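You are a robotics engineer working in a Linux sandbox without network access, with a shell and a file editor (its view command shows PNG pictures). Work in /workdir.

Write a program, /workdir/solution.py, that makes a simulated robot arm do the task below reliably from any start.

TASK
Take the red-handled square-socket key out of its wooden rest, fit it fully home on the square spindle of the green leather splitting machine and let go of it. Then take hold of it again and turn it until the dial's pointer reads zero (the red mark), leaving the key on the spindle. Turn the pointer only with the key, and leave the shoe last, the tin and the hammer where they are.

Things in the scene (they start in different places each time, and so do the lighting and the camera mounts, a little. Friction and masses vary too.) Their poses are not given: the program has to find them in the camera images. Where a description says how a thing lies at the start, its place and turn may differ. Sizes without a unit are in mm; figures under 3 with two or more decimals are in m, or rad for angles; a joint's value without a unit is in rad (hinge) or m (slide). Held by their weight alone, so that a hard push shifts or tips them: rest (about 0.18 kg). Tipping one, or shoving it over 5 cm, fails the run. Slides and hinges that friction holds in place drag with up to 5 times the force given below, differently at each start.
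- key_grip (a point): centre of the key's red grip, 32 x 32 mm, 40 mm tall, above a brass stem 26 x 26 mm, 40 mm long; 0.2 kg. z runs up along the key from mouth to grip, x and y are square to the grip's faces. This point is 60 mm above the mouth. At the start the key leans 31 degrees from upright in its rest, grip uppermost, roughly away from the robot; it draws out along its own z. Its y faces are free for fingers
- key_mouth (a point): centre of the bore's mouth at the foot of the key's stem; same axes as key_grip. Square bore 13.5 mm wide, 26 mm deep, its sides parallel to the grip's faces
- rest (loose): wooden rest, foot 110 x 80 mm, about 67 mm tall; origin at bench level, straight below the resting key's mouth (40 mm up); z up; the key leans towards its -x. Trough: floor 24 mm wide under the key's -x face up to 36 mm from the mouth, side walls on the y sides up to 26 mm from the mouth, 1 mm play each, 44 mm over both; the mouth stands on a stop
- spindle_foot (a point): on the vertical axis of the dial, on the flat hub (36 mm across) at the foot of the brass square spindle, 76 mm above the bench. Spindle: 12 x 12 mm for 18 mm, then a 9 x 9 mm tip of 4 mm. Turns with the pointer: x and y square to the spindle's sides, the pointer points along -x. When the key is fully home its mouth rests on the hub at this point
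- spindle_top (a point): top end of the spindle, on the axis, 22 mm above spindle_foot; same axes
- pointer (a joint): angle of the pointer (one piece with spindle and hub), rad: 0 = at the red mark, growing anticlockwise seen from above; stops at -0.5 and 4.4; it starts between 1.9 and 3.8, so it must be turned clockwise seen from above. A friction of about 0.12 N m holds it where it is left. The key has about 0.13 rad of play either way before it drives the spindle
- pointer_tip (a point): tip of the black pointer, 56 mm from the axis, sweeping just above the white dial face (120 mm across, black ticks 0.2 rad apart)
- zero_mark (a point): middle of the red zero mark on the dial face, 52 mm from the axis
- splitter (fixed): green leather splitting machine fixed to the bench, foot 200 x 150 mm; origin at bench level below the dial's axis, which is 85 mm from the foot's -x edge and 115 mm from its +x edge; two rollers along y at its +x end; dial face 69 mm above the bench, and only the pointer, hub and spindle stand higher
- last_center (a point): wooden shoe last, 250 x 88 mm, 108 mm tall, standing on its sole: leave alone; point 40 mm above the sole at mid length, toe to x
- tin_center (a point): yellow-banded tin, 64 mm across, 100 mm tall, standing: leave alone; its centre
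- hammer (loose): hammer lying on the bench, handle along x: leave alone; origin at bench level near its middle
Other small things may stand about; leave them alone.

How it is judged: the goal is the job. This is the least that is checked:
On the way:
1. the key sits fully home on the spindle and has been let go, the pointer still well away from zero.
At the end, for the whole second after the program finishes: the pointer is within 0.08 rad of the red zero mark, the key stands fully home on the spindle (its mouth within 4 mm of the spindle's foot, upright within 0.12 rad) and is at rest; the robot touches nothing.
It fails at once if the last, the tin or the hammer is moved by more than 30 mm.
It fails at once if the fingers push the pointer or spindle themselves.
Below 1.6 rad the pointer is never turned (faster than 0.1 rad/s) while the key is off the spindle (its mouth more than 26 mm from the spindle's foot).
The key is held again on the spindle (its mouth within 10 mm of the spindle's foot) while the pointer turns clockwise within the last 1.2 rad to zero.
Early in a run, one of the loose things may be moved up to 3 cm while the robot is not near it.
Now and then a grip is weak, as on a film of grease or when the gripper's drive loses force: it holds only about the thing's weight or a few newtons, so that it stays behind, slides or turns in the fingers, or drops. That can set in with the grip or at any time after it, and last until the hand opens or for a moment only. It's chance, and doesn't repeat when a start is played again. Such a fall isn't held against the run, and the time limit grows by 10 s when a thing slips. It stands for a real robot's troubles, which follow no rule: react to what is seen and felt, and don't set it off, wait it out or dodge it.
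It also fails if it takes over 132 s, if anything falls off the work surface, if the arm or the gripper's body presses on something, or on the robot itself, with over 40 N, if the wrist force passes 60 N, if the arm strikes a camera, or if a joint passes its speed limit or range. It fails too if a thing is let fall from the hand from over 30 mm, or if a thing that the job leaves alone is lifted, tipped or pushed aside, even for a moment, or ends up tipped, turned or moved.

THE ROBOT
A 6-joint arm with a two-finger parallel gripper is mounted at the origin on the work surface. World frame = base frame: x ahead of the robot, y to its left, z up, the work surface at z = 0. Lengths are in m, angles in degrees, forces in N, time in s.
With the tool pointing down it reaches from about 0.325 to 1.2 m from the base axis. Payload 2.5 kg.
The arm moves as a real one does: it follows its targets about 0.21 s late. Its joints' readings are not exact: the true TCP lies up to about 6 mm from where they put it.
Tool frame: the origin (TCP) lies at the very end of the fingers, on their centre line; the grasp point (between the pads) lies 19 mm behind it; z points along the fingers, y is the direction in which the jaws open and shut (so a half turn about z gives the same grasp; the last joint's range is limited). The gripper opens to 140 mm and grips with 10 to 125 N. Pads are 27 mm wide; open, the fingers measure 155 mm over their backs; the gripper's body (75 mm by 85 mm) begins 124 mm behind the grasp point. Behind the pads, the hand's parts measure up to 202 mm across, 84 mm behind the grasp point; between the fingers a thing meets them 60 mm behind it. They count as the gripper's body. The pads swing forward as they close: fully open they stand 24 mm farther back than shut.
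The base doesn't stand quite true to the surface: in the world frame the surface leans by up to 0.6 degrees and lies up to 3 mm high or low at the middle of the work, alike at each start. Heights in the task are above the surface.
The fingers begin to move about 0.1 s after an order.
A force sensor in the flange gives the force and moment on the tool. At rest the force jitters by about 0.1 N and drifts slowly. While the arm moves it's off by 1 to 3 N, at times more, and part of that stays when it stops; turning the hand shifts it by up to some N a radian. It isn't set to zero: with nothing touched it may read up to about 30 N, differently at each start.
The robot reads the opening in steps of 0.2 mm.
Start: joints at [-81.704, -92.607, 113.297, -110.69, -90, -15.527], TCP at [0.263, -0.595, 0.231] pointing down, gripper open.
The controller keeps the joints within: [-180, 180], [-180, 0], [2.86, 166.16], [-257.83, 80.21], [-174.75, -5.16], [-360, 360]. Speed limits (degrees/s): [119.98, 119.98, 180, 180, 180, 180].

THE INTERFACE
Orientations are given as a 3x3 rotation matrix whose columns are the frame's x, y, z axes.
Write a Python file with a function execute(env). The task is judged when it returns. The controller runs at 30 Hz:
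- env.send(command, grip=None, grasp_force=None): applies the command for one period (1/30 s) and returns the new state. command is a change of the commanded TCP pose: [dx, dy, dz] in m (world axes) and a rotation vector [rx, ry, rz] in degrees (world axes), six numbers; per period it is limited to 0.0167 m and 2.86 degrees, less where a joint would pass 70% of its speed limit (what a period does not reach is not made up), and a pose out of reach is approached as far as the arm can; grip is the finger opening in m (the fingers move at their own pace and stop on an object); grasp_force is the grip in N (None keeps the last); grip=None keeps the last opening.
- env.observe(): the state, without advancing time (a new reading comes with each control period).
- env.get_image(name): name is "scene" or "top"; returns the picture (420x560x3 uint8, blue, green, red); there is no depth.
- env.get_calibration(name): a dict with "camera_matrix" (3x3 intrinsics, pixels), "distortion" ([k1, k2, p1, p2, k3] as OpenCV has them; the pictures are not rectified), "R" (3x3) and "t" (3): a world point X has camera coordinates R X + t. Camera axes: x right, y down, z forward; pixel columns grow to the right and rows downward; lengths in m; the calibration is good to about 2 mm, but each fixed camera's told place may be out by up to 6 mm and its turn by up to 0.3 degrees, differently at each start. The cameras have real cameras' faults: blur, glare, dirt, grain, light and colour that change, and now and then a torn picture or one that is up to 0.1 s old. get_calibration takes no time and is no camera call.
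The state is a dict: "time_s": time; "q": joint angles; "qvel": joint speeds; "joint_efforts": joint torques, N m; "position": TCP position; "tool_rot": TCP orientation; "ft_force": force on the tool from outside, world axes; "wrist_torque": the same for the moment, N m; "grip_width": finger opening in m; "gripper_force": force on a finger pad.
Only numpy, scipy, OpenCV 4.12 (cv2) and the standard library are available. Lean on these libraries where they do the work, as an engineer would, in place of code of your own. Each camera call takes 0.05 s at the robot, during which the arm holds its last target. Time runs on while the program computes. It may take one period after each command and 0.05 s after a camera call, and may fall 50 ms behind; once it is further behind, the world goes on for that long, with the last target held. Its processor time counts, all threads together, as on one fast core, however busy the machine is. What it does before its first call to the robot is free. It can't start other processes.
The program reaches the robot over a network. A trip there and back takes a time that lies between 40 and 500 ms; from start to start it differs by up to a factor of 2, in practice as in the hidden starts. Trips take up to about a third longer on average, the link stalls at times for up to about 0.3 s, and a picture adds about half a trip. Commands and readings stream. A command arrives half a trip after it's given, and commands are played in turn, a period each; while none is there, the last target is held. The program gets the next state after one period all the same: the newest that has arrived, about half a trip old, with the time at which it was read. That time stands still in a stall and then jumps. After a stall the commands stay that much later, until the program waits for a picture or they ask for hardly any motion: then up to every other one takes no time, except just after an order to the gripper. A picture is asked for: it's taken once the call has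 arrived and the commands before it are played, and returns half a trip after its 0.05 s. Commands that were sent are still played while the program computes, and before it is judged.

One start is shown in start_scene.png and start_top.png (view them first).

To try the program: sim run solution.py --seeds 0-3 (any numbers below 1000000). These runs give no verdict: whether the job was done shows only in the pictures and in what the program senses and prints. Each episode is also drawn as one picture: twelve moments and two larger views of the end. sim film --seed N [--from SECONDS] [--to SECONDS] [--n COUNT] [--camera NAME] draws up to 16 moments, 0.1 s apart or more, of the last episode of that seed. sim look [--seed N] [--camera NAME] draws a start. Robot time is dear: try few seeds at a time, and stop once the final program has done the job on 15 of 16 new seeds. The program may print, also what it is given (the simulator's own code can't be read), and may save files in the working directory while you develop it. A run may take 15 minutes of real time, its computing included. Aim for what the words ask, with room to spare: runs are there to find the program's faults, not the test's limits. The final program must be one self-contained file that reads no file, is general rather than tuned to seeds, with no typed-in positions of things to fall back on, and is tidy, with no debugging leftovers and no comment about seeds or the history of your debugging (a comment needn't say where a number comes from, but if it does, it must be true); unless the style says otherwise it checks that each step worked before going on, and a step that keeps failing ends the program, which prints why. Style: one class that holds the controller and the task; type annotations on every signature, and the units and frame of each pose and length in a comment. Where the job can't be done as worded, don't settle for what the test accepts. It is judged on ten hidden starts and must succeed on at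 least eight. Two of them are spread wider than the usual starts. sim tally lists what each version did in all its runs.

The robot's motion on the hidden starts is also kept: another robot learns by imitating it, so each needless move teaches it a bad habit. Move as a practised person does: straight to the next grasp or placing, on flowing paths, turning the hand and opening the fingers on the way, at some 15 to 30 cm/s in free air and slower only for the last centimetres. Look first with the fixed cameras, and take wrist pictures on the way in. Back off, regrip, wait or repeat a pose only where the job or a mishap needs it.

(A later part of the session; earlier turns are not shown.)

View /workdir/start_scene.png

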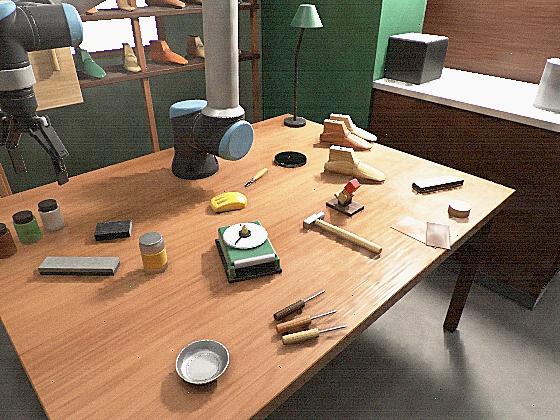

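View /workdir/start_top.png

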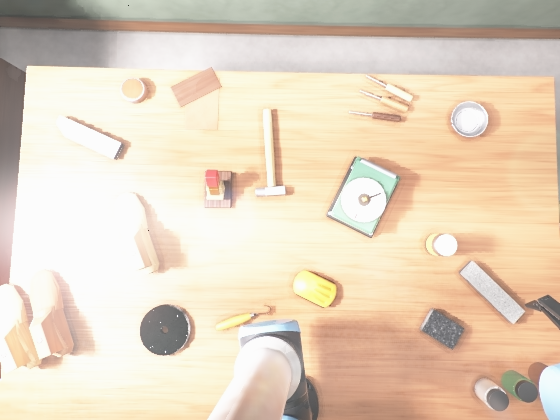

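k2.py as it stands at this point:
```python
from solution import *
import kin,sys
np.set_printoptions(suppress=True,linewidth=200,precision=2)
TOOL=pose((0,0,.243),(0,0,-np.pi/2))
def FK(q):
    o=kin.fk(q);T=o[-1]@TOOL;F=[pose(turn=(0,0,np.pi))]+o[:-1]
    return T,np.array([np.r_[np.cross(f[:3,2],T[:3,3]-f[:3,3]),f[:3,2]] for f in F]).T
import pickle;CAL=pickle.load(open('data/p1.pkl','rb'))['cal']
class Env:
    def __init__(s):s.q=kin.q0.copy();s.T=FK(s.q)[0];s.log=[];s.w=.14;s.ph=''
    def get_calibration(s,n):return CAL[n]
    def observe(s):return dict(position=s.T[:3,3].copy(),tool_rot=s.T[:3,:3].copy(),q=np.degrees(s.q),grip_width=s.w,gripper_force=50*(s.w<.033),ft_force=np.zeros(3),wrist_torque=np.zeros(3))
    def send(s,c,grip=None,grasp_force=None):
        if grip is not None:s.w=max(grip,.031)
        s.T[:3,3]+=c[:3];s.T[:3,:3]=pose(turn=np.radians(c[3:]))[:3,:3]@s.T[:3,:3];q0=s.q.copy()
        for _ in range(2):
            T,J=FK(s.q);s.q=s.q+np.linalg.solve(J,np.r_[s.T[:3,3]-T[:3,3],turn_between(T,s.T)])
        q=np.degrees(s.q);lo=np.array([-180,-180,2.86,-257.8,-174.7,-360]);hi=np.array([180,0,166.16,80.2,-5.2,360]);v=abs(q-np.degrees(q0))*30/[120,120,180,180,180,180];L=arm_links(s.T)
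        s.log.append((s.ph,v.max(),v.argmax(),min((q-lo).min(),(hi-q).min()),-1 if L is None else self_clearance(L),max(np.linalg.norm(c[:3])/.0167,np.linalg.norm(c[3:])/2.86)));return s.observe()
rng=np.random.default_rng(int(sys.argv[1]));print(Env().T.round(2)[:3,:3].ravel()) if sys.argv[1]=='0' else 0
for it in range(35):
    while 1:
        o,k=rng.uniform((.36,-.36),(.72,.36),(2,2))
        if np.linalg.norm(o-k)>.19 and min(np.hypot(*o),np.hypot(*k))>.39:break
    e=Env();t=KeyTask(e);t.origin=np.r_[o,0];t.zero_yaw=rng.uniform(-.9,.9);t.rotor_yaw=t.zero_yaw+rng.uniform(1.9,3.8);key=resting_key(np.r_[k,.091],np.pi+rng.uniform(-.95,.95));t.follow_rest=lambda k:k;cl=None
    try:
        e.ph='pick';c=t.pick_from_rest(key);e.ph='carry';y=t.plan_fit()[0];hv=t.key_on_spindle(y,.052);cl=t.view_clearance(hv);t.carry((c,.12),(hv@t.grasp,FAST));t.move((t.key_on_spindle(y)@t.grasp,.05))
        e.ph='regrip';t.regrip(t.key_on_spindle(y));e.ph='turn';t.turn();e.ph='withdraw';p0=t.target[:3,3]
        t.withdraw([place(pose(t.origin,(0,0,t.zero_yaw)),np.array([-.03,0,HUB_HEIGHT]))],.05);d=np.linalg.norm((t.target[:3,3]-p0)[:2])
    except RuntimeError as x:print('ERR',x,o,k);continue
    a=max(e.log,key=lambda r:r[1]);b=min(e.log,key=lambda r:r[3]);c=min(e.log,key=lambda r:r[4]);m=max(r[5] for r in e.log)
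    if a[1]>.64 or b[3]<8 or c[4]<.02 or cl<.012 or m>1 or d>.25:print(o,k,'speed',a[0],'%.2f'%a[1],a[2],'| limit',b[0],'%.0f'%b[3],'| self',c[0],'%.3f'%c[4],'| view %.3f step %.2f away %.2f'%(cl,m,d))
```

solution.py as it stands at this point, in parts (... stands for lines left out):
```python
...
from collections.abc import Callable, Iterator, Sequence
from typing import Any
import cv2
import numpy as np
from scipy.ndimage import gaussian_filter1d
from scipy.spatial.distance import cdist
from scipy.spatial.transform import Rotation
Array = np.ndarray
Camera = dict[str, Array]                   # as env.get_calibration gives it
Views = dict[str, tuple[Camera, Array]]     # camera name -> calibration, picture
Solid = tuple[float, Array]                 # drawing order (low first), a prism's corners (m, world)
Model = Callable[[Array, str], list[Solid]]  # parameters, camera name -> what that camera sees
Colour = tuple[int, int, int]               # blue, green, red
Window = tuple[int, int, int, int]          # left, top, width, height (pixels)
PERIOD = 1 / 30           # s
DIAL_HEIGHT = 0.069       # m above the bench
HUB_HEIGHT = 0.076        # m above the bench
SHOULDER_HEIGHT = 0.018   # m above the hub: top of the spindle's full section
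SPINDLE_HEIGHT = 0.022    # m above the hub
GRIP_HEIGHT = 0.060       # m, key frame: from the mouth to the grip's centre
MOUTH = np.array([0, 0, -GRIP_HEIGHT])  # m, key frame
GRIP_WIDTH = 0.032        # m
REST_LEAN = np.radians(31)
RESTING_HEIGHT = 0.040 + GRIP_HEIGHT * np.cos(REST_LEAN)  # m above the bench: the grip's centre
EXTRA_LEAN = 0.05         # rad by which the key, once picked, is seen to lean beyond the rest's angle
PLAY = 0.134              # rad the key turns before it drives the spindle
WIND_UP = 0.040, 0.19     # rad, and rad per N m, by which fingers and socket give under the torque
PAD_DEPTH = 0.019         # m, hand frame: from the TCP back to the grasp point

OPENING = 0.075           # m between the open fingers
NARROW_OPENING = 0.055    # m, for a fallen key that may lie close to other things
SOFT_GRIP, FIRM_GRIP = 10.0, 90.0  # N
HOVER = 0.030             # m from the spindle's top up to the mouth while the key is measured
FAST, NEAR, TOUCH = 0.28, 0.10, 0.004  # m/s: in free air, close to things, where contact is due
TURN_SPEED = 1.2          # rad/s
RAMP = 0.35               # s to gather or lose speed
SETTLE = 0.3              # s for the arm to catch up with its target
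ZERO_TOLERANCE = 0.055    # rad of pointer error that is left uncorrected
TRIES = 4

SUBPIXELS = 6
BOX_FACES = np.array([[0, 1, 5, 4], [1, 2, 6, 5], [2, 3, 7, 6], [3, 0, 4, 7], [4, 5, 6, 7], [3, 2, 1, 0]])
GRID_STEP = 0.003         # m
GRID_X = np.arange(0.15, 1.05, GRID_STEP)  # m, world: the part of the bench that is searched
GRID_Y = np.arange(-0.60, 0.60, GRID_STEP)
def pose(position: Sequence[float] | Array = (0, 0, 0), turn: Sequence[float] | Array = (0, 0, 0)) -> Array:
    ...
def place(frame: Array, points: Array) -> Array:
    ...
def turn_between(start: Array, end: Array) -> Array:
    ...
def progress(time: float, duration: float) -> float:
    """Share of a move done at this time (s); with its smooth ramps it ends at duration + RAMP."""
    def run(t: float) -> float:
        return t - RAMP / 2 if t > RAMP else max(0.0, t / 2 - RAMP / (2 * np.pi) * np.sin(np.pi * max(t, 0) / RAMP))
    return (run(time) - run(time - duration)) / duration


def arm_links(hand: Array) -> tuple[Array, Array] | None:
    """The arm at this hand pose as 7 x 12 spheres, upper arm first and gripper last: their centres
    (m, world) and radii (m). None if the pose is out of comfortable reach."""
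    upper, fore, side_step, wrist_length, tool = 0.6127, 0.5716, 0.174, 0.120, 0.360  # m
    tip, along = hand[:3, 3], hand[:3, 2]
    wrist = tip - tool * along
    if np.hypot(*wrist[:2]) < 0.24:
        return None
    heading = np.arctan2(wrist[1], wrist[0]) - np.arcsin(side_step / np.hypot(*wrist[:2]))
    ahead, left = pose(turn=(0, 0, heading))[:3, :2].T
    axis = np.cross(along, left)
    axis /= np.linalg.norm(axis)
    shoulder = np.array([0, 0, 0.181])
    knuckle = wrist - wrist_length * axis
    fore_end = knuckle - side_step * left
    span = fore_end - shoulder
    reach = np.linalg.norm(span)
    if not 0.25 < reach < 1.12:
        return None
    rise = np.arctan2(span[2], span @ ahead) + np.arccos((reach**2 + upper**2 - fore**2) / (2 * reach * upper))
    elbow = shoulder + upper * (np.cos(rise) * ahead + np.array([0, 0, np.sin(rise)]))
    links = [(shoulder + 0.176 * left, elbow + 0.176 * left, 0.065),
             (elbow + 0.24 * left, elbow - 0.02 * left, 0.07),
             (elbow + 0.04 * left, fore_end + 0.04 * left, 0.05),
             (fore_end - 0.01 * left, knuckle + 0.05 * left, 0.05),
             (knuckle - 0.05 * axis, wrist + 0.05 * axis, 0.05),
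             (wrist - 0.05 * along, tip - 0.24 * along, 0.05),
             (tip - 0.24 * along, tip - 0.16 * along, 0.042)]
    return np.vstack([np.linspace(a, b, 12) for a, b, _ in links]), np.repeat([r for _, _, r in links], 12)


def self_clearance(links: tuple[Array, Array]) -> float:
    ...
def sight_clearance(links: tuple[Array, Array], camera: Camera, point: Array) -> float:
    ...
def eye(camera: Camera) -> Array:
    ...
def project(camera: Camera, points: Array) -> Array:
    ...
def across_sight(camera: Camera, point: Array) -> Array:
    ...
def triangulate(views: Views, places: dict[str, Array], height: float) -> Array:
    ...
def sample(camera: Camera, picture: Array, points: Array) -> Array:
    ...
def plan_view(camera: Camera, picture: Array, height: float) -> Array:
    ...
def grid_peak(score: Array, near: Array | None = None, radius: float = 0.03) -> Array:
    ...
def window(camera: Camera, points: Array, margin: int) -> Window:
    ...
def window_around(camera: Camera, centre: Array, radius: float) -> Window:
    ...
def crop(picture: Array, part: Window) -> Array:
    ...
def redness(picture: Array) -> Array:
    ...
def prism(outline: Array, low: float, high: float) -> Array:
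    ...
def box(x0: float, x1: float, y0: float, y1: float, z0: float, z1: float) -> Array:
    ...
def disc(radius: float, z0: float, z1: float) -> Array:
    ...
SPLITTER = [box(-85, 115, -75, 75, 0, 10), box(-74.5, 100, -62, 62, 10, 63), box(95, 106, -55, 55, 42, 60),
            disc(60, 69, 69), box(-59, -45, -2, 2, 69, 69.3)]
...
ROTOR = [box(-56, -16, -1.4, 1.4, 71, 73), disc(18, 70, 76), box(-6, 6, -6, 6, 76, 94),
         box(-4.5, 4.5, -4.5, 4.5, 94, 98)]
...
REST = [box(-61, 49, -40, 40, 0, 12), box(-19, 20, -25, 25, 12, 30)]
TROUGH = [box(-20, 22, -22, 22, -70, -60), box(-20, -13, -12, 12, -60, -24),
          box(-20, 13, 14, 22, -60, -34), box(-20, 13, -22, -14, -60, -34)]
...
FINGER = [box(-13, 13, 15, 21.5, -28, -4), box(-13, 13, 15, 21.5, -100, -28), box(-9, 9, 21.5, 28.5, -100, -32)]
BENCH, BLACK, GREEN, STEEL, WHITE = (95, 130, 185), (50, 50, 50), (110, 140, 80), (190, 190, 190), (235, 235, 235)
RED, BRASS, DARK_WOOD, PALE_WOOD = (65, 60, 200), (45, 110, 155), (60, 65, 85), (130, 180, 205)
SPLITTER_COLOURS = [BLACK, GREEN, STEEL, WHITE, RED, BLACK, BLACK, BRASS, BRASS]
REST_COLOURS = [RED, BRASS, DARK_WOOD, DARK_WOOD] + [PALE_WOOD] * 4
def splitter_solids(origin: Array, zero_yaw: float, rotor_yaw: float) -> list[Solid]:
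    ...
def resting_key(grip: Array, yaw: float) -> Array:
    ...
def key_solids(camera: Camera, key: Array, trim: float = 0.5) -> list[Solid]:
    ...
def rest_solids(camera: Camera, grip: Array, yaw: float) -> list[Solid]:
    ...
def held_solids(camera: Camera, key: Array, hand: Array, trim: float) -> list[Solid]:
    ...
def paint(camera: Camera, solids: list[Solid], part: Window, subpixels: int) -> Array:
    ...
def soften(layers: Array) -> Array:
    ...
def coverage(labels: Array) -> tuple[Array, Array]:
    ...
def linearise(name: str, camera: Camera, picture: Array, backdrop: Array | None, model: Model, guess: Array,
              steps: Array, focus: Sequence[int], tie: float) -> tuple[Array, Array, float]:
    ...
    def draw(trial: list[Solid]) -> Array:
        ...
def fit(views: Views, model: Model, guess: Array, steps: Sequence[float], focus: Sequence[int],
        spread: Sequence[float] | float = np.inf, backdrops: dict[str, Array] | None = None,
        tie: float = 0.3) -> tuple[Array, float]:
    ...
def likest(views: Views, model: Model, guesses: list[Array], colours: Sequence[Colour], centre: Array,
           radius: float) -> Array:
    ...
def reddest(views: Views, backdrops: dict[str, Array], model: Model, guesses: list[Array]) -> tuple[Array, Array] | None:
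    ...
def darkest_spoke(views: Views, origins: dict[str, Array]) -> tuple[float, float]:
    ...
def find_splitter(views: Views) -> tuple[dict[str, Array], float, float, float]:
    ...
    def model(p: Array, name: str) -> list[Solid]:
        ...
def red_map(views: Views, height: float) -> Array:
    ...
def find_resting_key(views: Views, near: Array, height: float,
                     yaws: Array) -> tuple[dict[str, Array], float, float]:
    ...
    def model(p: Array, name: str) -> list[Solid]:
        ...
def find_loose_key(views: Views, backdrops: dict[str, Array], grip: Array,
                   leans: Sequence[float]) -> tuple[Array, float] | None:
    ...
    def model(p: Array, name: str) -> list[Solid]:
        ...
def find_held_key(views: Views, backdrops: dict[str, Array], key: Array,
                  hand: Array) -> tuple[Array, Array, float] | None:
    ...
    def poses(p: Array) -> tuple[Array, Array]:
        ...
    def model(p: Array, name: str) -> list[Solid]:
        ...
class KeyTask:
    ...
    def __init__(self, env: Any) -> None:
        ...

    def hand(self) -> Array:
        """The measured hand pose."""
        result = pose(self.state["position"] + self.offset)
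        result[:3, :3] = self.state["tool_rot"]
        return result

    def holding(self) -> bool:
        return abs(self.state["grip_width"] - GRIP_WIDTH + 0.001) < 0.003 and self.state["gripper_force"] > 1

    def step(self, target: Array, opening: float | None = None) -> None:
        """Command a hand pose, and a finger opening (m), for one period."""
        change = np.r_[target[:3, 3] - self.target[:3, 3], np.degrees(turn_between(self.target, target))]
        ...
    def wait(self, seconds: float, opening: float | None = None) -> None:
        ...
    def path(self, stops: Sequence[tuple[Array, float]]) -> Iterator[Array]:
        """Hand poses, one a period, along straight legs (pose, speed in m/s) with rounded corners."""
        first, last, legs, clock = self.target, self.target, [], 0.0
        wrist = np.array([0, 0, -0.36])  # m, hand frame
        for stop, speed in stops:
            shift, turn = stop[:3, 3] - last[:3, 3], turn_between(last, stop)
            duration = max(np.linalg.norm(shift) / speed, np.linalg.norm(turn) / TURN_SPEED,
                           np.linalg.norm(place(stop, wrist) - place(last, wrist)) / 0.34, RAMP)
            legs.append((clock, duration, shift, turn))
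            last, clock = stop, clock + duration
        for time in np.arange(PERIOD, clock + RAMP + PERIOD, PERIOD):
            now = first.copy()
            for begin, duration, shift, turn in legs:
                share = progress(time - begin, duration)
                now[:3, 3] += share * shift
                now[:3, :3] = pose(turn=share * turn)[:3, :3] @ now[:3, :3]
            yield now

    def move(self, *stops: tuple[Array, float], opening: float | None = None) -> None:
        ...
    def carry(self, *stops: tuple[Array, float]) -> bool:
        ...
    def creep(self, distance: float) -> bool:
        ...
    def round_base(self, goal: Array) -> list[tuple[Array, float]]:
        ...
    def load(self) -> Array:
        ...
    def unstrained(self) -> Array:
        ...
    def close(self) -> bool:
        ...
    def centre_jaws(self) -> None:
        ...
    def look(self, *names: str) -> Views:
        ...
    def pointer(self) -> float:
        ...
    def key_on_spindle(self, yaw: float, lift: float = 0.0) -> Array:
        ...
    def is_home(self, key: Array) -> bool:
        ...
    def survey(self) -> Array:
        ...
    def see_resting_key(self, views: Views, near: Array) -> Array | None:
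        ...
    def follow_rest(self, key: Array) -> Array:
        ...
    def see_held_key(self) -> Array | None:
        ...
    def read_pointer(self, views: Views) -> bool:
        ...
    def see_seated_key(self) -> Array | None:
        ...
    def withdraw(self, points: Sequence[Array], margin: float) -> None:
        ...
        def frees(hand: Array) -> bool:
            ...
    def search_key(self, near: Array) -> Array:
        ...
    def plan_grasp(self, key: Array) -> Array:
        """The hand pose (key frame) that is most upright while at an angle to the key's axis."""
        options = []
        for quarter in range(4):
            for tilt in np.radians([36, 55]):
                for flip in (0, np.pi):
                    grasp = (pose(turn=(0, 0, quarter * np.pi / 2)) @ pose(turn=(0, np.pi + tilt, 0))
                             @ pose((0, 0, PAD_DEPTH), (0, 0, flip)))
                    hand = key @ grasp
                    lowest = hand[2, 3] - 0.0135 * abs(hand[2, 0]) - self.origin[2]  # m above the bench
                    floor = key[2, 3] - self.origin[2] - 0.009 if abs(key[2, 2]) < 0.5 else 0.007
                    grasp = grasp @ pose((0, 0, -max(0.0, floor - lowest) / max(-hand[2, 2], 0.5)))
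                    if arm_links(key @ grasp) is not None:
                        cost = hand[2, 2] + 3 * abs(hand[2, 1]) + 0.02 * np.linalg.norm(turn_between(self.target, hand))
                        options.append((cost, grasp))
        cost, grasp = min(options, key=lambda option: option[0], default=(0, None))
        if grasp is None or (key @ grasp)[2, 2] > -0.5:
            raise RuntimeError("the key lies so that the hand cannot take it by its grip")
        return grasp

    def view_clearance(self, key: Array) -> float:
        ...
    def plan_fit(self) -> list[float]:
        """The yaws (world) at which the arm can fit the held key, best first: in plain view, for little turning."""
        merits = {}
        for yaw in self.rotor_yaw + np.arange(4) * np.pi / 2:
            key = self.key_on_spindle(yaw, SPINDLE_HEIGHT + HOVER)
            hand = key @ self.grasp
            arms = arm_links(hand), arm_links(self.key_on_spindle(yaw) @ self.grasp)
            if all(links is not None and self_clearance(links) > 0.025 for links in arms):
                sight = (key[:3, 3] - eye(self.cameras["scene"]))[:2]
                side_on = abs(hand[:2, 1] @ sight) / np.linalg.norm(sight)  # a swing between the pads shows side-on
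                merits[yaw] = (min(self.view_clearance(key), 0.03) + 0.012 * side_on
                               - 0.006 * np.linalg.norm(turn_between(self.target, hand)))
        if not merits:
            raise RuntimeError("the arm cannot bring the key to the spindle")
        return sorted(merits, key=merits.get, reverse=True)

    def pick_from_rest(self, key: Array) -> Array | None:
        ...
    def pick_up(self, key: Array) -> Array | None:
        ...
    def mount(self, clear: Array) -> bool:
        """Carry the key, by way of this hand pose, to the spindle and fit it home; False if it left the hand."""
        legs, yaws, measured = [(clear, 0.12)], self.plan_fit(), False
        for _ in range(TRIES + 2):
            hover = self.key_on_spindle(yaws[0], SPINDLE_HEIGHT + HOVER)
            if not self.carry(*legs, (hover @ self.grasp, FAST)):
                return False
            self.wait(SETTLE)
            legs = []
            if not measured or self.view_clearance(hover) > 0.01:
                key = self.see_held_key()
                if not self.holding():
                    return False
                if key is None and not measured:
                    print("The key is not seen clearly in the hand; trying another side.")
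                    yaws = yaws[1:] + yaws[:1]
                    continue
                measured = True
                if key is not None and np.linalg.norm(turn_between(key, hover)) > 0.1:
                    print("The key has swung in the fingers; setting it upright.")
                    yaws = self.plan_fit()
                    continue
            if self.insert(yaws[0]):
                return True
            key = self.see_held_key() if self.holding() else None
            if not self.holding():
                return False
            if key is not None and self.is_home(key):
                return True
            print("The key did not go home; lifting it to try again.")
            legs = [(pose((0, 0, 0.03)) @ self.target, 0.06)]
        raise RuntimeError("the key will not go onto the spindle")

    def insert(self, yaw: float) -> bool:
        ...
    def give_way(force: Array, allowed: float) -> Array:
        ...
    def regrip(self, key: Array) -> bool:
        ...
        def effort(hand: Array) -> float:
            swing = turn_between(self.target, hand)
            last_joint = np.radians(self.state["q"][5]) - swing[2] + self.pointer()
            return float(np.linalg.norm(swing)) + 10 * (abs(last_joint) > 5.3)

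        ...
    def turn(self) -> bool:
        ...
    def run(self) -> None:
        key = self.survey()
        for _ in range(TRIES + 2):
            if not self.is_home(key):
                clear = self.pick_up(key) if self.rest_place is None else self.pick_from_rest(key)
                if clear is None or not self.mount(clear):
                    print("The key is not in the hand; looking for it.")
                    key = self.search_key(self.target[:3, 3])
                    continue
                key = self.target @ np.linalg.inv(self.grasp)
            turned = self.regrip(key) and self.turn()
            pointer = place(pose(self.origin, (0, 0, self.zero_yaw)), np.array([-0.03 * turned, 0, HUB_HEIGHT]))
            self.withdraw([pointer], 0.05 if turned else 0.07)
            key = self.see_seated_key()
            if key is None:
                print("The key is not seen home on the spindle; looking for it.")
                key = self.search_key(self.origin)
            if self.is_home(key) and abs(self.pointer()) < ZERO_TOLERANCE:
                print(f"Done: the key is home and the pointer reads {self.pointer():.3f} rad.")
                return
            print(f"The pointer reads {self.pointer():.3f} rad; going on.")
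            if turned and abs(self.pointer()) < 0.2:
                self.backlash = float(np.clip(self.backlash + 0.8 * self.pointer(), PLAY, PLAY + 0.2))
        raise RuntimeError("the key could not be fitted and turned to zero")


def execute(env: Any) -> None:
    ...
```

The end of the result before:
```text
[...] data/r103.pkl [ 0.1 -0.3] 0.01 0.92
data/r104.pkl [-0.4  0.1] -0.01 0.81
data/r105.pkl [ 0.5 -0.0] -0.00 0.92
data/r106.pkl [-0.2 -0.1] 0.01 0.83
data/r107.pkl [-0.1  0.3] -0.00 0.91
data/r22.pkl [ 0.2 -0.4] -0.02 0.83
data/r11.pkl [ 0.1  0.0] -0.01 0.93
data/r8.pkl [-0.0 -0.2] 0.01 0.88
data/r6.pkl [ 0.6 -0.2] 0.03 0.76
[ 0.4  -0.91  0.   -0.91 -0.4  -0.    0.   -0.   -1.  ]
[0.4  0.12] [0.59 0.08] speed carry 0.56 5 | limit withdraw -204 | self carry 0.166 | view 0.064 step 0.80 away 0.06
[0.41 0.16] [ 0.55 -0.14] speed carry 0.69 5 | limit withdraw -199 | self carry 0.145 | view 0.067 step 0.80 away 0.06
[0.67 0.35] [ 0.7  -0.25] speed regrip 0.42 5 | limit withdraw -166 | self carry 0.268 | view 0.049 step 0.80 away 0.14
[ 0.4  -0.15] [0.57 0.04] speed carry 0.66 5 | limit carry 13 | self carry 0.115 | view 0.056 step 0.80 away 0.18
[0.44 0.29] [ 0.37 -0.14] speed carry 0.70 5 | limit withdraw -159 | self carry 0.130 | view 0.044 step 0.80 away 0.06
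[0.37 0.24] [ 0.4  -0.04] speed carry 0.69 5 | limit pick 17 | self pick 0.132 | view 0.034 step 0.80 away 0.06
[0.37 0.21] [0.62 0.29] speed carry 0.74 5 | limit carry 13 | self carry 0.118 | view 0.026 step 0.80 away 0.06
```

```bash
cd /workdir; python3 - <<'E'
s=open('solution.py').read()
def rep(a,b):
    global s
    assert a in s,a
    s=s.replace(a,b)
rep("def arm_links(",'''def wrist_turn(start: Array, end: Array) -> float:
    """About how far (rad) the last joint turns between two hand poses that point downwards."""
    a, b = (complex(*place(hand, WRIST)[:2]) for hand in (start, end))
    return float(np.angle(b / a) - turn_between(start, end)[2])


def arm_links(''')
rep("GRIP_WIDTH = 0.032 ","GRIP_WIDTH = 0.032 ")
rep("\nOPENING = 0.075","WRIST = np.array([0, 0, -0.360])  # m, hand frame: where the last two joints' axes cross\n\nOPENING = 0.075")
rep("""    upper, fore, side_step, wrist_length, tool = 0.6127, 0.5716, 0.174, 0.120, 0.360  # m
    tip, along = hand[:3, 3], hand[:3, 2]
    wrist = tip - tool * along
""","""    upper, fore, side_step, wrist_length = 0.6127, 0.5716, 0.174, 0.120  # m
    tip, along, wrist = hand[:3, 3], hand[:3, 2], place(hand, WRIST)
""")
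rep("        wrist = np.array([0, 0, -0.36])  # m, hand frame\n","")
rep("""np.linalg.norm(place(stop, wrist) - place(last, wrist)) / 0.34, RAMP)""","""np.linalg.norm(place(stop, WRIST) - place(last, WRIST)) / 0.34,
                           abs(wrist_turn(last, stop)) / 1.5, RAMP)""")
rep("+ 0.02 * np.linalg.norm(turn_between(self.target, hand))","+ 0.02 * abs(self.last_joint(hand))")
rep("    def holding(self)",'''    def last_joint(self, hand: Array) -> float:
        """About the last joint's angle (rad) once the hand has gone to this pose."""
        return np.radians(self.state["q"][5]) + wrist_turn(self.hand(), hand)

    def holding(self)''')
rep("""            swing = turn_between(self.target, hand)
            last_joint = np.radians(self.state["q"][5]) - swing[2] + self.pointer()
            return float(np.linalg.norm(swing)) + 10 * (abs(last_joint) > 5.3)""","""            beyond = max(0.0, abs(self.last_joint(hand) + self.pointer()) - LAST_JOINT_RANGE)
            return float(np.linalg.norm(turn_between(self.target, hand))) + 10 * beyond""")
rep("""            if all(links is not None and self_clearance(links) > 0.025 for links in arms):""","""            last_joint = self.last_joint(hand)  # the regrip can wind it back a quarter turn
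            in_range = -LAST_JOINT_RANGE < last_joint < LAST_JOINT_RANGE + np.pi / 2 - self.pointer()
            if in_range and all(links is not None and self_clearance(links) > 0.025 for links in arms):""")
rep("RAMP = 0.35 ","LAST_JOINT_RANGE = 5.2    # rad either way, leaving room for the play and for rough estimates\nRAMP = 0.35 ")
rep("""            legs = [(pose((0, 0, 0.03)) @ self.target, 0.06)]
""","""            legs = [(pose((0, 0, 0.03)) @ self.target, 0.06)]
            if attempt >= 1:
                yaws = yaws[1:] + yaws[:1]
""")
rep("""        for _ in range(TRIES + 2):
            hover""","""        for attempt in range(TRIES + 2):
            hover""")
open('solution.py','w').write(s)
t=open('k2.py').read()
t=t.replace("range(35)","range(50)").replace("/2.86)));return","/2.86),np.minimum(q-lo,hi-q).argmin()));return").replace("'%.0f'%b[3],","'%.0f'%b[3],b[6],")
open('k2.py','w').write(t)
E
export OMP_NUM_THREADS=1; for i in 0 1 2 3; do python3 k2.py $i > o$i & done; wait; cat o0 o1 o2 o3
```

```text
[ 0.4  -0.91  0.   -0.91 -0.4  -0.    0.   -0.   -1.  ]
[ 0.4  -0.15] [0.57 0.04] speed carry 0.66 5 | limit carry 13 2 | self carry 0.115 | view 0.056 step 0.80 away 0.18
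[ 0.45 -0.07] [0.7  0.11] speed carry 0.75 5 | limit carry 15 2 | self carry 0.120 | view 0.049 step 0.80 away 0.14
[0.37 0.21] [0.62 0.29] speed carry 0.74 5 | limit carry 13 2 | self carry 0.118 | view 0.026 step 0.80 away 0.06
[ 0.42 -0.01] [0.6  0.16] speed carry 0.68 5 | limit regrip 15 2 | self regrip 0.127 | view 0.046 step 0.80 away 0.10
```

```bash
cd /workdir; python3 - <<'E'
s=open('solution.py').read()
def rep(a,b):
    global s
    assert a in s,a
    s=s.replace(a,b)
rep('''def wrist_turn(''','''def base_angle(hand: Array) -> float:
    """The first joint's angle (rad) at this hand pose."""
    x, y, _ = place(hand, WRIST)
    return float(np.arctan2(y, x) - np.arcsin(min(1.0, SIDE_STEP / np.hypot(x, y))))


def wrist_turn(''')
rep('''    a, b = (complex(*place(hand, WRIST)[:2]) for hand in (start, end))
    return float(np.angle(b / a) - turn_between(start, end)[2])''','''    return base_angle(end) - base_angle(start) - float(turn_between(start, end)[2])''')
rep("upper, fore, side_step, wrist_length = 0.6127, 0.5716, 0.174, 0.120","upper, fore, wrist_length = 0.6127, 0.5716, 0.120")
rep("    heading = np.arctan2(wrist[1], wrist[0]) - np.arcsin(side_step / np.hypot(*wrist[:2]))\n","")
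rep("pose(turn=(0, 0, heading))","pose(turn=(0, 0, base_angle(hand)))")
rep("side_step * left","SIDE_STEP * left")
rep("\n\nOPENING = 0.075","\nSIDE_STEP = 0.174         # m by which the wrist stands to the left of the arm's plane\n\nOPENING = 0.075")
rep("abs(wrist_turn(last, stop)) / 1.5","abs(wrist_turn(last, stop)) / 1.35")
open('solution.py','w').write(s)
E
export OMP_NUM_THREADS=1; for i in 0 1 2 3; do python3 k2.py $i > o$i & done; wait; cat o0 o1 o2 o3; cat solution.py | sed -n '1,75p;440,900p'; awk 'length>120{print FILENAME": "FNR": "length}' solution.py
```

```text
[ 0.4  -0.91  0.   -0.91 -0.4  -0.    0.   -0.   -1.  ]
[0.44 0.29] [ 0.37 -0.14] speed pick 0.41 5 | limit pick 18 2 | self pick 0.145 | view 0.009 step 0.80 away 0.06
[0.44 0.26] [ 0.41 -0.15] speed turn 0.38 5 | limit pick 22 2 | self pick 0.172 | view -0.004 step 0.80 away 0.06
"""Fit the square-socket key on the splitter's spindle, let go, and turn the dial to zero.

Things are found by fitting drawn models of them to the two fixed cameras' pictures. The key is
carried at an angle to the hand, so that both cameras see it above the spindle: measured there,
relative to the dial, the errors of the cameras and of the arm drop out. Touch does the rest.

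Lengths are in m and angles in rad, unless a comment says otherwise. A pose is a 4x4 matrix in
the world frame, unless a comment names another. The key's frame is key_grip, the hand's the TCP.
"""
from collections.abc import Callable, Iterator, Sequence
from typing import Any

import cv2
import numpy as np
from scipy.ndimage import gaussian_filter1d
from scipy.spatial.distance import cdist
from scipy.spatial.transform import Rotation

Array = np.ndarray
Camera = dict[str, Array]                   # as env.get_calibration gives it
Views = dict[str, tuple[Camera, Array]]     # camera name -> calibration, picture
Solid = tuple[float, Array]                 # drawing order (low first), a prism's corners (m, world)
Model = Callable[[Array, str], list[Solid]]  # parameters, camera name -> what that camera sees
Colour = tuple[int, int, int]               # blue, green, red
Window = tuple[int, int, int, int]          # left, top, width, height (pixels)

PERIOD = 1 / 30           # s
DIAL_HEIGHT = 0.069       # m above the bench
HUB_HEIGHT = 0.076        # m above the bench
SHOULDER_HEIGHT = 0.018   # m above the hub: top of the spindle's full section
SPINDLE_HEIGHT = 0.022    # m above the hub
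GRIP_HEIGHT = 0.060       # m, key frame: from the mouth to the grip's centre
MOUTH = np.array([0, 0, -GRIP_HEIGHT])  # m, key frame
GRIP_WIDTH = 0.032        # m
REST_LEAN = np.radians(31)
RESTING_HEIGHT = 0.040 + GRIP_HEIGHT * np.cos(REST_LEAN)  # m above the bench: the grip's centre
EXTRA_LEAN = 0.05         # rad by which the key, once picked, is seen to lean beyond the rest's angle
PLAY = 0.134              # rad the key turns before it drives the spindle
WIND_UP = 0.040, 0.19     # rad, and rad per N m, by which fingers and socket give under the torque
PAD_DEPTH = 0.019         # m, hand frame: from the TCP back to the grasp point
WRIST = np.array([0, 0, -0.360])  # m, hand frame: where the last two joints' axes cross
SIDE_STEP = 0.174         # m by which the wrist stands to the left of the arm's plane

OPENING = 0.075           # m between the open fingers
NARROW_OPENING = 0.055    # m, for a fallen key that may lie close to other things
SOFT_GRIP, FIRM_GRIP = 10.0, 90.0  # N
HOVER = 0.030             # m from the spindle's top up to the mouth while the key is measured
FAST, NEAR, TOUCH = 0.28, 0.10, 0.004  # m/s: in free air, close to things, where contact is due
TURN_SPEED = 1.2          # rad/s
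LAST_JOINT_RANGE = 5.2    # rad either way, leaving room for the play and for rough estimates
RAMP = 0.35               # s to gather or lose speed
SETTLE = 0.3              # s for the arm to catch up with its target
ZERO_TOLERANCE = 0.055    # rad of pointer error that is left uncorrected
TRIES = 4

SUBPIXELS = 6
BOX_FACES = np.array([[0, 1, 5, 4], [1, 2, 6, 5], [2, 3, 7, 6], [3, 0, 4, 7], [4, 5, 6, 7], [3, 2, 1, 0]])
GRID_STEP = 0.003         # m
GRID_X = np.arange(0.15, 1.05, GRID_STEP)  # m, world: the part of the bench that is searched
GRID_Y = np.arange(-0.60, 0.60, GRID_STEP)


# ---------------------------------------------------------------- geometry

def pose(position: Sequence[float] | Array = (0, 0, 0), turn: Sequence[float] | Array = (0, 0, 0)) -> Array:
    """The transform with this position (m) and rotation vector (rad)."""
    result = np.eye(4)
    result[:3, :3] = cv2.Rodrigues(np.array(turn, float))[0]
    result[:3, 3] = position
    return result


def place(frame: Array, points: Array) -> Array:
    """Points (m) given in a frame, in that frame's parent."""
    return points @ frame[:3, :3].T + frame[:3, 3]
        slopes.append((project(camera, centre + 0.001 * np.eye(3)) - project(camera, centre)).T / 0.001)
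    shifted, costs = np.array(guesses), np.zeros(len(guesses))
    for index, guess in enumerate(shifted):
        for _ in range(2):
            misses = []
            for name, camera, part, _, _, middle in looks:
                labels = paint(camera, model(guess, name), part, 3)[1::3, 1::3]
                rows, columns = np.nonzero((labels >= 1) & (labels <= 6))
                misses.append(middle - (columns.mean(), rows.mean()) if len(rows) else np.zeros(2))
            guess[:3] += np.linalg.lstsq(np.vstack(slopes), np.concatenate(misses), rcond=None)[0]
        for name, camera, part, red, behind, _ in looks:
            labels = paint(camera, model(guess, name), part, 3)[1::3, 1::3]
            costs[index] += ((red - np.where(labels == 0, behind, expected[labels]))**2).sum()
    return shifted, costs


# ---------------------------------------------------------------- finding the things

def darkest_spoke(views: Views, origins: dict[str, Array]) -> tuple[float, float]:
    """Yaw (world) of the pointer's frame, given each camera's place for the splitter's origin (m, world),
    and the pointer's contrast in grey levels. The red channel hides the zero mark."""
    angles, radii = np.meshgrid(np.radians(np.arange(0, 360, 0.5)), np.linspace(0.027, 0.047, 14), indexing="ij")
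    spokes = np.stack([-radii * np.cos(angles), -radii * np.sin(angles), np.full_like(radii, 0.072)], -1)
    contrast = 0
    for name, (camera, picture) in views.items():
        shade = gaussian_filter1d(sample(camera, picture, origins[name] + spokes)[..., 2], 4, axis=0, mode="wrap")
        dip = np.minimum(np.roll(shade, 24, 0), np.roll(shade, -24, 0)) - shade
        contrast = contrast + (1 if name == "top" else 0.4) * np.maximum(dip, 0).mean(1)
    return float(angles[contrast.argmax(), 0]), float(contrast.max())


def find_splitter(views: Views) -> tuple[dict[str, Array], float, float, float]:
    """Each camera's place for the dial (x, y in m, world), the yaws (world) of the body and of the
    pointer's frame, and the quality of the fit."""
    radius = np.hypot(*np.mgrid[-24:25, -24:25]) * GRID_STEP
    template = np.select([radius < 0.018, radius < 0.060], [-2, 1], -1).astype(np.float32)
    likeness, total = {}, 0
    for name, (camera, picture) in views.items():
        plan = plan_view(camera, picture, DIAL_HEIGHT)
        likeness[name] = np.pad(cv2.matchTemplate(plan.mean(2), template, cv2.TM_CCOEFF_NORMED), 24)
        green = np.clip((plan[..., 1] - plan[..., 2]) / (plan[..., 1] + plan[..., 2] + 30), -0.05, 0.1)
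        total = total + cv2.dilate(likeness[name], np.ones((7, 7))) + np.minimum(10 * cv2.blur(green, (49, 49)), 0.3)
    top, scene = (grid_peak(likeness[name], grid_peak(total)) for name in ("top", "scene"))

    def model(p: Array, name: str) -> list[Solid]:
        return splitter_solids(np.append(p[:2] if name == "top" else p[2:4], 0), p[4], p[5])

    guesses = [np.r_[top, scene, yaw, 0] for yaw in np.arange(-np.pi, np.pi, 0.12)]
    guess = likest(views, model, guesses, SPLITTER_COLOURS, np.append(top, 0.04), 0.14)
    guess[5], _ = darkest_spoke(views, {"top": np.append(top, 0), "scene": np.append(scene, 0)})
    found, quality = fit(views, model, guess, [0.0015] * 4 + [0.02, 0.05], focus=[0, 1], tie=10)
    zero_yaw = found[4]
    found[5], _ = darkest_spoke(views, {"top": np.append(found[:2], 0), "scene": np.append(found[2:4], 0)})
    found, _ = fit(views, model, found, [0.001] * 4 + [0.04, 0.04], focus=[3, 8], spread=[0.003] * 4 + [0.002, 0.1],
                   tie=10)
    return {"top": found[:2], "scene": found[2:4]}, zero_yaw, found[5], quality


def red_map(views: Views, height: float) -> Array:
    """How well a red block at this height (m, world) suits the views, on the search grid."""
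    maps = [cv2.GaussianBlur(plan_view(camera, np.maximum(redness(picture), 0), height), (0, 0), 0.012 / GRID_STEP)
            for camera, picture in views.values()]
    return 0.7 * np.min(maps, 0) + 0.3 * np.max(maps, 0)


def find_resting_key(views: Views, near: Array, height: float,
                     yaws: Array) -> tuple[dict[str, Array], float, float]:
    """Each camera's place (x, y in m, world) for the grip of the key in its rest, near a place and at this
    height (m, world), the rest's yaw (world), about one of those given, and the quality of the fit."""
    names = list(views)
    places = np.concatenate([grid_peak(red_map({name: views[name]}, height), near, 0.05) for name in names])

    def model(p: Array, name: str) -> list[Solid]:
        return rest_solids(views[name][0], np.append(p[1:].reshape(-1, 2)[names.index(name)], height), p[0])

    guesses = [np.r_[yaw, places] for yaw in yaws]
    guess = likest(views, model, guesses, REST_COLOURS, np.append(places[:2], height - 0.04), 0.08)
    found, quality = fit(views, model, guess, [0.05] + [0.0015] * len(places), focus=[0, 2])
    return dict(zip(names, found[1:].reshape(-1, 2))), found[0], quality


def find_loose_key(views: Views, backdrops: dict[str, Array], grip: Array,
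                   leans: Sequence[float]) -> tuple[Array, float] | None:
    """Pose of the key with its grip near a point (m, world) and about one of these leans from upright,
    and the quality of the fit."""
    def model(p: Array, name: str) -> list[Solid]:
        return key_solids(views[name][0], pose(p[:3], p[3:6]) @ pose(turn=(0, 0, p[6])) @ pose(turn=(0, p[7], 0)))

    guesses = [np.r_[grip, 0, 0, 0, yaw, lean] for lean in leans
               for yaw in np.arange(0, 2 * np.pi if np.sin(lean) > 0.1 else np.pi / 2, np.pi / 12)]
    scored = reddest(views, backdrops, model, guesses)
    if scored is None:
        return None
    best = scored[0][scored[1].argmin()]
    found, quality = fit(views, lambda p, name: model(np.r_[p, best[6:]], name), best[:6], [0.0015] * 3 + [0.05] * 3,
                         [0, 1], [0.01] * 3 + [0.03, 0.03, 0.3], backdrops, tie=5)
    return pose(found[:3], found[3:]) @ pose(turn=(0, 0, best[6])) @ pose(turn=(0, best[7], 0)), quality


def find_held_key(views: Views, backdrops: dict[str, Array], key: Array,
                  hand: Array) -> tuple[Array, Array, float] | None:
    """Poses of the upright key and of the hand that holds it, given those expected, and the quality of the fit.

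    Fitted are the grip's centre, the key's swing and roll between the pads, the hand's shift along its
    x and z, and the key's trim in each view."""
    x_axis, jaws, z_axis = hand[:3, :3].T

    def poses(p: Array) -> tuple[Array, Array]:
        turn = p[3] * jaws + p[4] * np.cross(jaws, key[:3, 2])
        shift = p[5] * x_axis + ((p[:3] - key[:3, 3]) @ jaws) * jaws + p[6] * z_axis
        return pose(p[:3], turn) @ pose(-key[:3, 3]) @ key, pose(shift) @ hand

    def model(p: Array, name: str) -> list[Solid]:
        return held_solids(views[name][0], *poses(p), p[7] if name == "top" else p[8])

    swings = [0.0] + [sign * angle for angle in np.arange(0.12, 1.0, 0.12) for sign in (1, -1)]
    scored = reddest(views, backdrops, model, [np.r_[key[:3, 3], swing, 0, 0, 0, 0.7, 0.5] for swing in swings])
    if scored is None:
        return None
    guesses, costs = scored
    best = 0 if costs[0] < costs.min() + 1.0 else costs.argmin()
    steps = [0.0012] * 3 + [0.03] * 2 + [0.0012] * 2 + [0.7] * 2
    spread = [0.02] * 3 + [0.1 if best else 0.01, 0.02] + [0.006] * 2 + [0.3] * 2
    found, quality = fit(views, model, guesses[best], steps, [0, 1, 2, 5], spread, backdrops, tie=5)
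    # The pads allow no real roll: it only takes up the views' disagreement, so keep the mouth and drop it.
    mouth = place(poses(found)[0], MOUTH)
    found[4] = 0
    found[:3] += mouth - place(poses(found)[0], MOUTH)
    return *poses(found), quality


# ---------------------------------------------------------------- the robot and its task

class KeyTask:
    """The controller and the steps of the task. A step that keeps failing raises RuntimeError."""

    def __init__(self, env: Any) -> None:
        self.env = env
        self.state: dict[str, Any] = env.observe()
        self.cameras: dict[str, Camera] = {name: dict(env.get_calibration(name)) for name in ("top", "scene")}
        self.backdrops: dict[str, Array] = {}  # pictures of the bench without the arm over it
        self.offset = np.zeros(3)        # m, world: where the cameras see the hand, less where the joints put it
        self.target = self.hand()        # commanded hand pose, world as the cameras see it
        self.start = self.target.copy()  # a hand pose that hides nothing
        self.origin = np.zeros(3)        # m, world: the splitter's origin
        self.zero_yaw = 0.0              # world yaw of the spindle's frame when the pointer reads zero
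        self.rotor_yaw = 0.0             # world yaw of the spindle's frame as last seen
        self.rest_place: Array | None = None  # m, world: the scene camera's x, y for the grip, if last seen in the rest
        self.grip_force = SOFT_GRIP      # N
        self.unloaded = self.state       # readings with nothing touched
        self.backlash = PLAY + 0.10      # rad the hand turns, play and wind-up, before the pointer does
        self.blocked = False             # the fingers met something beside the fallen key's grip
        self.grasp = np.eye(4)           # hand pose in the key's frame

    # ---- controller

    def hand(self) -> Array:
        """The measured hand pose."""
        result = pose(self.state["position"] + self.offset)
        result[:3, :3] = self.state["tool_rot"]
        return result

    def last_joint(self, hand: Array) -> float:
        """About the last joint's angle (rad) once the hand has gone to this pose."""
        return np.radians(self.state["q"][5]) + wrist_turn(self.hand(), hand)

    def holding(self) -> bool:
        return abs(self.state["grip_width"] - GRIP_WIDTH + 0.001) < 0.003 and self.state["gripper_force"] > 1

    def step(self, target: Array, opening: float | None = None) -> None:
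        """Command a hand pose, and a finger opening (m), for one period."""
        change = np.r_[target[:3, 3] - self.target[:3, 3], np.degrees(turn_between(self.target, target))]
        self.state = self.env.send(change, grip=opening, grasp_force=self.grip_force)
        self.target = target

    def wait(self, seconds: float, opening: float | None = None) -> None:
        for _ in range(round(seconds / PERIOD)):
            self.step(self.target, opening)

    def path(self, stops: Sequence[tuple[Array, float]]) -> Iterator[Array]:
        """Hand poses, one a period, along straight legs (pose, speed in m/s) with rounded corners."""
        first, last, legs, clock = self.target, self.target, [], 0.0
< truncated lines 261-263 >
...m(shift) / speed, np.linalg.norm(turn) / TURN_SPEED,
                           np.linalg.norm(place(stop, WRIST) - place(last, WRIST)) / 0.34,
                           abs(wrist_turn(last, stop)) / 1.35, RAMP)
            legs.append((clock, duration, shift, turn))
            last, clock = stop, clock + duration
        for time in np.arange(PERIOD, clock + RAMP + PERIOD, PERIOD):
            now = first.copy()
            for begin, duration, shift, turn in legs:
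                share = progress(time - begin, duration)
                now[:3, 3] += share * shift
                now[:3, :3] = pose(turn=share * turn)[:3, :3] @ now[:3, :3]
            yield now

    def move(self, *stops: tuple[Array, float], opening: float | None = None) -> None:
        for now in self.path(stops):
            self.step(now, opening)

    def carry(self, *stops: tuple[Array, float]) -> bool:
        """Move with the key; brakes and says False if it leaves the fingers."""
        for now in self.path(stops):
            shift = now[:3, 3] - self.target[:3, 3]
            self.step(now)
            if self.state["grip_width"] < GRIP_WIDTH - 0.010:
                for share in np.linspace(1, 0, 8):
                    self.step(pose(share * shift) @ self.target)
                return False
        return True

    def creep(self, distance: float) -> bool:
        """Advance along the fingers by a distance (m), never far ahead of the readings; False on touching anything."""
        first, free = self.target, self.state["ft_force"]
        for _ in range(round(15 / PERIOD)):
            if np.linalg.norm(self.state["ft_force"] - free) > 7:
                break
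            gone = (self.hand()[:3, 3] - first[:3, 3]) @ first[:3, 2]
            if gone > distance - 0.0015:
                return True
            self.step(first @ pose((0, 0, min(distance, gone + 0.0025))))
        return False

    def round_base(self, goal: Array) -> list[tuple[Array, float]]:
        """Legs to a hand pose, bent outwards if the straight line passes too near the arm's base."""
        line = np.linspace(self.target[:3, 3], goal[:3, 3], 21)
        radii = np.hypot(line[:, 0], line[:, 1])
        nearest = radii.argmin()
        if radii[nearest] > 0.36 or not 2 < nearest < 18:
            return [(goal, FAST)]
        via = pose(line[nearest] * (0.40 / radii[nearest], 0.40 / radii[nearest], 1),
                   turn_between(self.target, goal) * nearest / 20) @ pose(-self.target[:3, 3]) @ self.target
        return [(via, FAST), (goal, FAST)]

    def load(self) -> Array:
        """Force (N, world) on the fingers since they were last free. Across the hand it is taken from
        the moment, whose reading drifts less as the hand turns."""
        along, lever = self.state["tool_rot"][:, 2], 0.39  # m
        force, moment = (self.state[name] - self.unloaded[name] for name in ("ft_force", "wrist_torque"))
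        return np.cross(moment, along) / lever + along * (along @ force)

    def unstrained(self) -> Array:
        """Where (m, world) the hand would be about free of its load."""
        return self.hand()[:3, 3] + np.array([6e-5, 6e-5, 2e-5]) * self.load()

    def close(self) -> bool:
        """Shut the fingers firmly; says whether they hold the key."""
        self.grip_force = FIRM_GRIP
        for _ in range(round(1.5 / PERIOD)):
            self.step(self.target, 0.0)
            if self.holding() or self.state["grip_width"] < 0.020:
                break
        return self.holding()

    def centre_jaws(self) -> None:
        """Shut the fingers softly on a key that cannot move, giving way to the finger that touches first."""
        self.grip_force = SOFT_GRIP
        for time in np.arange(0, 3, PERIOD):
            target, width = self.target.copy(), self.state["grip_width"]
            if width > 0.050:
                self.unloaded = self.state
            elif self.state["gripper_force"] > 0.5:
                jaws = target[:3, 1]
                push = self.load() @ jaws
                if abs(push) < 5 and width < GRIP_WIDTH + (0.002 if time < 2 else 0.010):
                    break
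                gap = max(0.0, width - GRIP_WIDTH) * np.clip(push / 12, -1, 1) ** 3
                target[:3, 3] += 0.3 * (self.unstrained() + jaws * gap / 2 - target[:3, 3])
            elif width < 0.020:
                break
            self.step(target, max(0.0, 0.054 - 0.045 * time))
        for self.grip_force in np.linspace(SOFT_GRIP, FIRM_GRIP, 5):
            self.step(self.target, 0.0)

    def look(self, *names: str) -> Views:
        """Pictures from these cameras, or from both."""
        views = {}
        for name in names or self.cameras:
            picture = self.env.get_image(name)
            # The scene camera sharpens its pictures; a little blur removes the halos.
            views[name] = self.cameras[name], cv2.GaussianBlur(picture, (0, 0), 0.6) if name == "scene" else picture
        self.state = self.env.observe()
        return views

    # ---- what is known of the splitter

    def pointer(self) -> float:
        return (self.rotor_yaw - self.zero_yaw + 1) % (2 * np.pi) - 1

    def key_on_spindle(self, yaw: float, lift: float = 0.0) -> Array:
        """Pose of the upright key of this yaw (world), its mouth a height (m) above the hub."""
        return pose(self.origin + (0, 0, HUB_HEIGHT + GRIP_HEIGHT + lift), (0, 0, yaw))

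    def is_home(self, key: Array) -> bool:
        miss = place(key, MOUTH) - self.origin - (0, 0, HUB_HEIGHT)
        return bool(np.linalg.norm(miss) < 0.006 and key[2, 2] > np.cos(0.15))

    # ---- looking

    def survey(self) -> Array:
        """Find the splitter, make the cameras agree on its dial, and return the resting key's pose."""
        for _ in range(TRIES):
            views = self.look()
            places, self.zero_yaw, self.rotor_yaw, quality = find_splitter(views)
            if quality < 0.75 or not 1.6 < self.pointer() < 4.2:
                continue
            dial = triangulate(views, places, DIAL_HEIGHT)
            self.origin = dial - (0, 0, DIAL_HEIGHT)
            for name, (camera, picture) in views.items():
                error = across_sight(camera, dial) @ (np.append(places[name], DIAL_HEIGHT) - dial)
                camera["t"] = camera["t"] + camera["R"] @ error
                self.backdrops[name] = picture
            key = self.see_resting_key(views, grid_peak(red_map(views, self.origin[2] + RESTING_HEIGHT)))
            if key is not None:
                return key
        raise RuntimeError("the cameras do not show the splitter and the key clearly")

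    def see_resting_key(self, views: Views, near: Array) -> Array | None:
        """Pose of the key if it is in its rest near this place (x, y in m, world)."""
        height = self.origin[2] + RESTING_HEIGHT
        places, yaw, quality = find_resting_key(views, near, height, np.pi + np.arange(-1.5, 1.51, 0.125))
        if quality < 0.5 or np.linalg.norm(places["top"] - places["scene"]) > 0.018:
            return None
        self.rest_place = places["scene"]
        return resting_key(triangulate(views, places, height), yaw)

    def follow_rest(self, key: Array) -> Array:
        """The resting key's pose, updated if the rest has been moved since it was seen."""
        yaw_before = np.arctan2(key[1, 0], key[0, 0])
        for _ in range(2):
            places, yaw, quality = find_resting_key(self.look("scene"), self.rest_place, self.origin[2] + RESTING_HEIGHT,
                                                    yaw_before + np.linspace(-0.4, 0.4, 7))
            shift = places["scene"] - self.rest_place
            if np.linalg.norm(shift) < 0.004 and np.cos(yaw - yaw_before) > np.cos(0.12):
                break
            if quality > 0.6:
                self.rest_place = places["scene"]
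                return resting_key(key[:3, 3] + np.append(shift, 0), yaw)
        return key

    def see_held_key(self) -> Array | None:
        """Measure the key's pose, and with it the grasp and the hand's offset."""
        for _ in range(2):
            views = self.look()
            hand = self.hand()
            found = find_held_key(views, self.backdrops, hand @ np.linalg.inv(self.grasp), hand)
            if found is not None and found[2] > 0.8:
                key, self.target, _ = found
                self.offset = self.offset + self.target[:3, 3] - hand[:3, 3]
                self.grasp = np.linalg.inv(key) @ self.target
                return key
        return None

    def read_pointer(self, views: Views) -> bool:
        """Read the pointer anew; False if it is hidden."""
        yaw, contrast = darkest_spoke(views, dict.fromkeys(views, self.origin))
        if contrast > 15:
            self.rotor_yaw = yaw
        return contrast > 15

    def see_seated_key(self) -> Array | None:
        """Read the pointer, and return the key's pose if it stands home on the spindle."""
        for _ in range(2):
            views = self.look()
            found = find_loose_key(views, self.backdrops, self.key_on_spindle(0)[:3, 3], [0])
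            if found is not None and found[1] > 0.7 and self.is_home(found[0]) and self.read_pointer(views):
                return found[0]
        return None

    def withdraw(self, points: Sequence[Array], margin: float) -> None:
        """Open, rise, and go the least way that frees the lines of sight to points (m, world) by a margin (m)."""
        raised = pose((0, 0, max(0.0, 0.19 - self.target[2, 3]))) @ self.target
        upright = pose(raised[:3, 3], np.cross(raised[:3, 2], (0, 0, -1))) @ pose(-raised[:3, 3]) @ raised
        options = (pose((distance * np.cos(angle), distance * np.sin(angle), 0.02)) @ upright
                   for distance in np.arange(0.06, 0.55, 0.04) for angle in np.arange(0, 6.2, np.pi / 6))

        def frees(hand: Array) -> bool:
            links = arm_links(hand)
            return (links is not None and np.hypot(*hand[:2, 3]) > 0.38
                    and all(sight_clearance(links, camera, point) > margin
                            for camera in self.cameras.values() for point in points))

        goal = next(filter(frees, options), self.start)
        self.wait(0.3, OPENING)
        self.move((raised, 0.18), (goal, FAST))

    def search_key(self, near: Array) -> Array:
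        """After a mishap near a point (m, world): clear the view, read the pointer anew, return the key's pose."""
        self.withdraw([np.append(near[:2], 0.03), self.origin + (0, 0, HUB_HEIGHT)], 0.08)
        rest, self.rest_place = self.rest_place, None
        for attempt in range(TRIES):
            if attempt == 1:
                self.move(*self.round_base(self.start))
            views = self.look()
            heights = self.origin[2] + np.arange(0.016, 0.17, 0.015)
            maps = [red_map(views, height) for height in heights]
            level = int(np.argmax([layer.max() for layer in maps]))
            grip = np.append(grid_peak(maps[level]), heights[level])
            key = None
            if rest is not None and np.linalg.norm(grip - (*rest, self.origin[2] + RESTING_HEIGHT)) < 0.022:
                key = self.see_resting_key(views, grip[:2])
            if key is None:
                found = find_loose_key(views, self.backdrops, grip, np.radians([90, 60, 30, 0, 120, 180]))
                key = found[0] if found is not None and found[1] > 0.7 else None
            if key is not None and (self.read_pointer(views) or not self.is_home(key)):
                return key
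        raise RuntimeError("the key is nowhere to be seen")

    # ---- handling the key

    def plan_grasp(self, key: Array) -> Array:
        """The hand pose (key frame) that is most upright while at an angle to the key's axis."""
        options = []
        for quarter in range(4):
            for tilt in np.radians([36, 55]):
                for flip in (0, np.pi):
                    grasp = (pose(turn=(0, 0, quarter * np.pi / 2)) @ pose(turn=(0, np.pi + tilt, 0))
                             @ pose((0, 0, PAD_DEPTH), (0, 0, flip)))
                    hand = key @ grasp
                    lowest = hand[2, 3] - 0.0135 * abs(hand[2, 0]) - self.origin[2]  # m above the bench
                    floor = key[2, 3] - self.origin[2] - 0.009 if abs(key[2, 2]) < 0.5 else 0.007
                    grasp = grasp @ pose((0, 0, -max(0.0, floor - lowest) / max(-hand[2, 2], 0.5)))
                    if arm_links(key @ grasp) is not None:
                        cost = hand[2, 2] + 3 * abs(hand[2, 1]) + 0.02 * abs(self.last_joint(hand))
                        options.append((cost, grasp))
        cost, grasp = min(options, key=lambda option: option[0], default=(0, None))
        if grasp is None or (key @ grasp)[2, 2] > -0.5:
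            raise RuntimeError("the key lies so that the hand cannot take it by its grip")
        return grasp

    def view_clearance(self, key: Array) -> float:
        """Gap (m) between the arm and the lines of sight to the held key at this pose."""
        links = arm_links(key @ self.grasp)
        if links is None:
            return -np.inf
        return min(sight_clearance(links, camera, key[:3, 3]) for camera in self.cameras.values())

    def plan_fit(self) -> list[float]:
        """The yaws (world) at which the arm can fit the held key, best first: in plain view, for little turning."""
        merits = {}
        for yaw in self.rotor_yaw + np.arange(4) * np.pi / 2:
            key = self.key_on_spindle(yaw, SPINDLE_HEIGHT + HOVER)
            hand = key @ self.grasp
            arms = arm_links(hand), arm_links(self.key_on_spindle(yaw) @ self.grasp)
            last_joint = self.last_joint(hand)  # the regrip can wind it back a quarter turn
            in_range = -LAST_JOINT_RANGE < last_joint < LAST_JOINT_RANGE + np.pi / 2 - self.pointer()
            if in_range and all(links is not None and self_clearance(links) > 0.025 for links in arms):
                sight = (key[:3, 3] - eye(self.cameras["scene"]))[:2]
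                side_on = abs(hand[:2, 1] @ sight) / np.linalg.norm(sight)  # a swing between the pads shows side-on
                merits[yaw] = (min(self.view_clearance(key), 0.03) + 0.012 * side_on
                               - 0.006 * np.linalg.norm(turn_between(self.target, hand)))
        if not merits:
            raise RuntimeError("the arm cannot bring the key to the spindle")
        return sorted(merits, key=merits.get, reverse=True)

    def pick_from_rest(self, key: Array) -> Array | None:
        """Take the key, last seen at this pose; returns the hand pose that draws it out, or None if the grip failed."""
        self.grasp = self.plan_grasp(key)
        self.move(*self.round_base(pose((0, 0, 0.085)) @ key @ self.grasp), opening=OPENING)
        key = self.follow_rest(key)
solution.py: 425: 121
solution.py: 435: 121
solution.py: 771: 121
solution.py: 1062: 122
```

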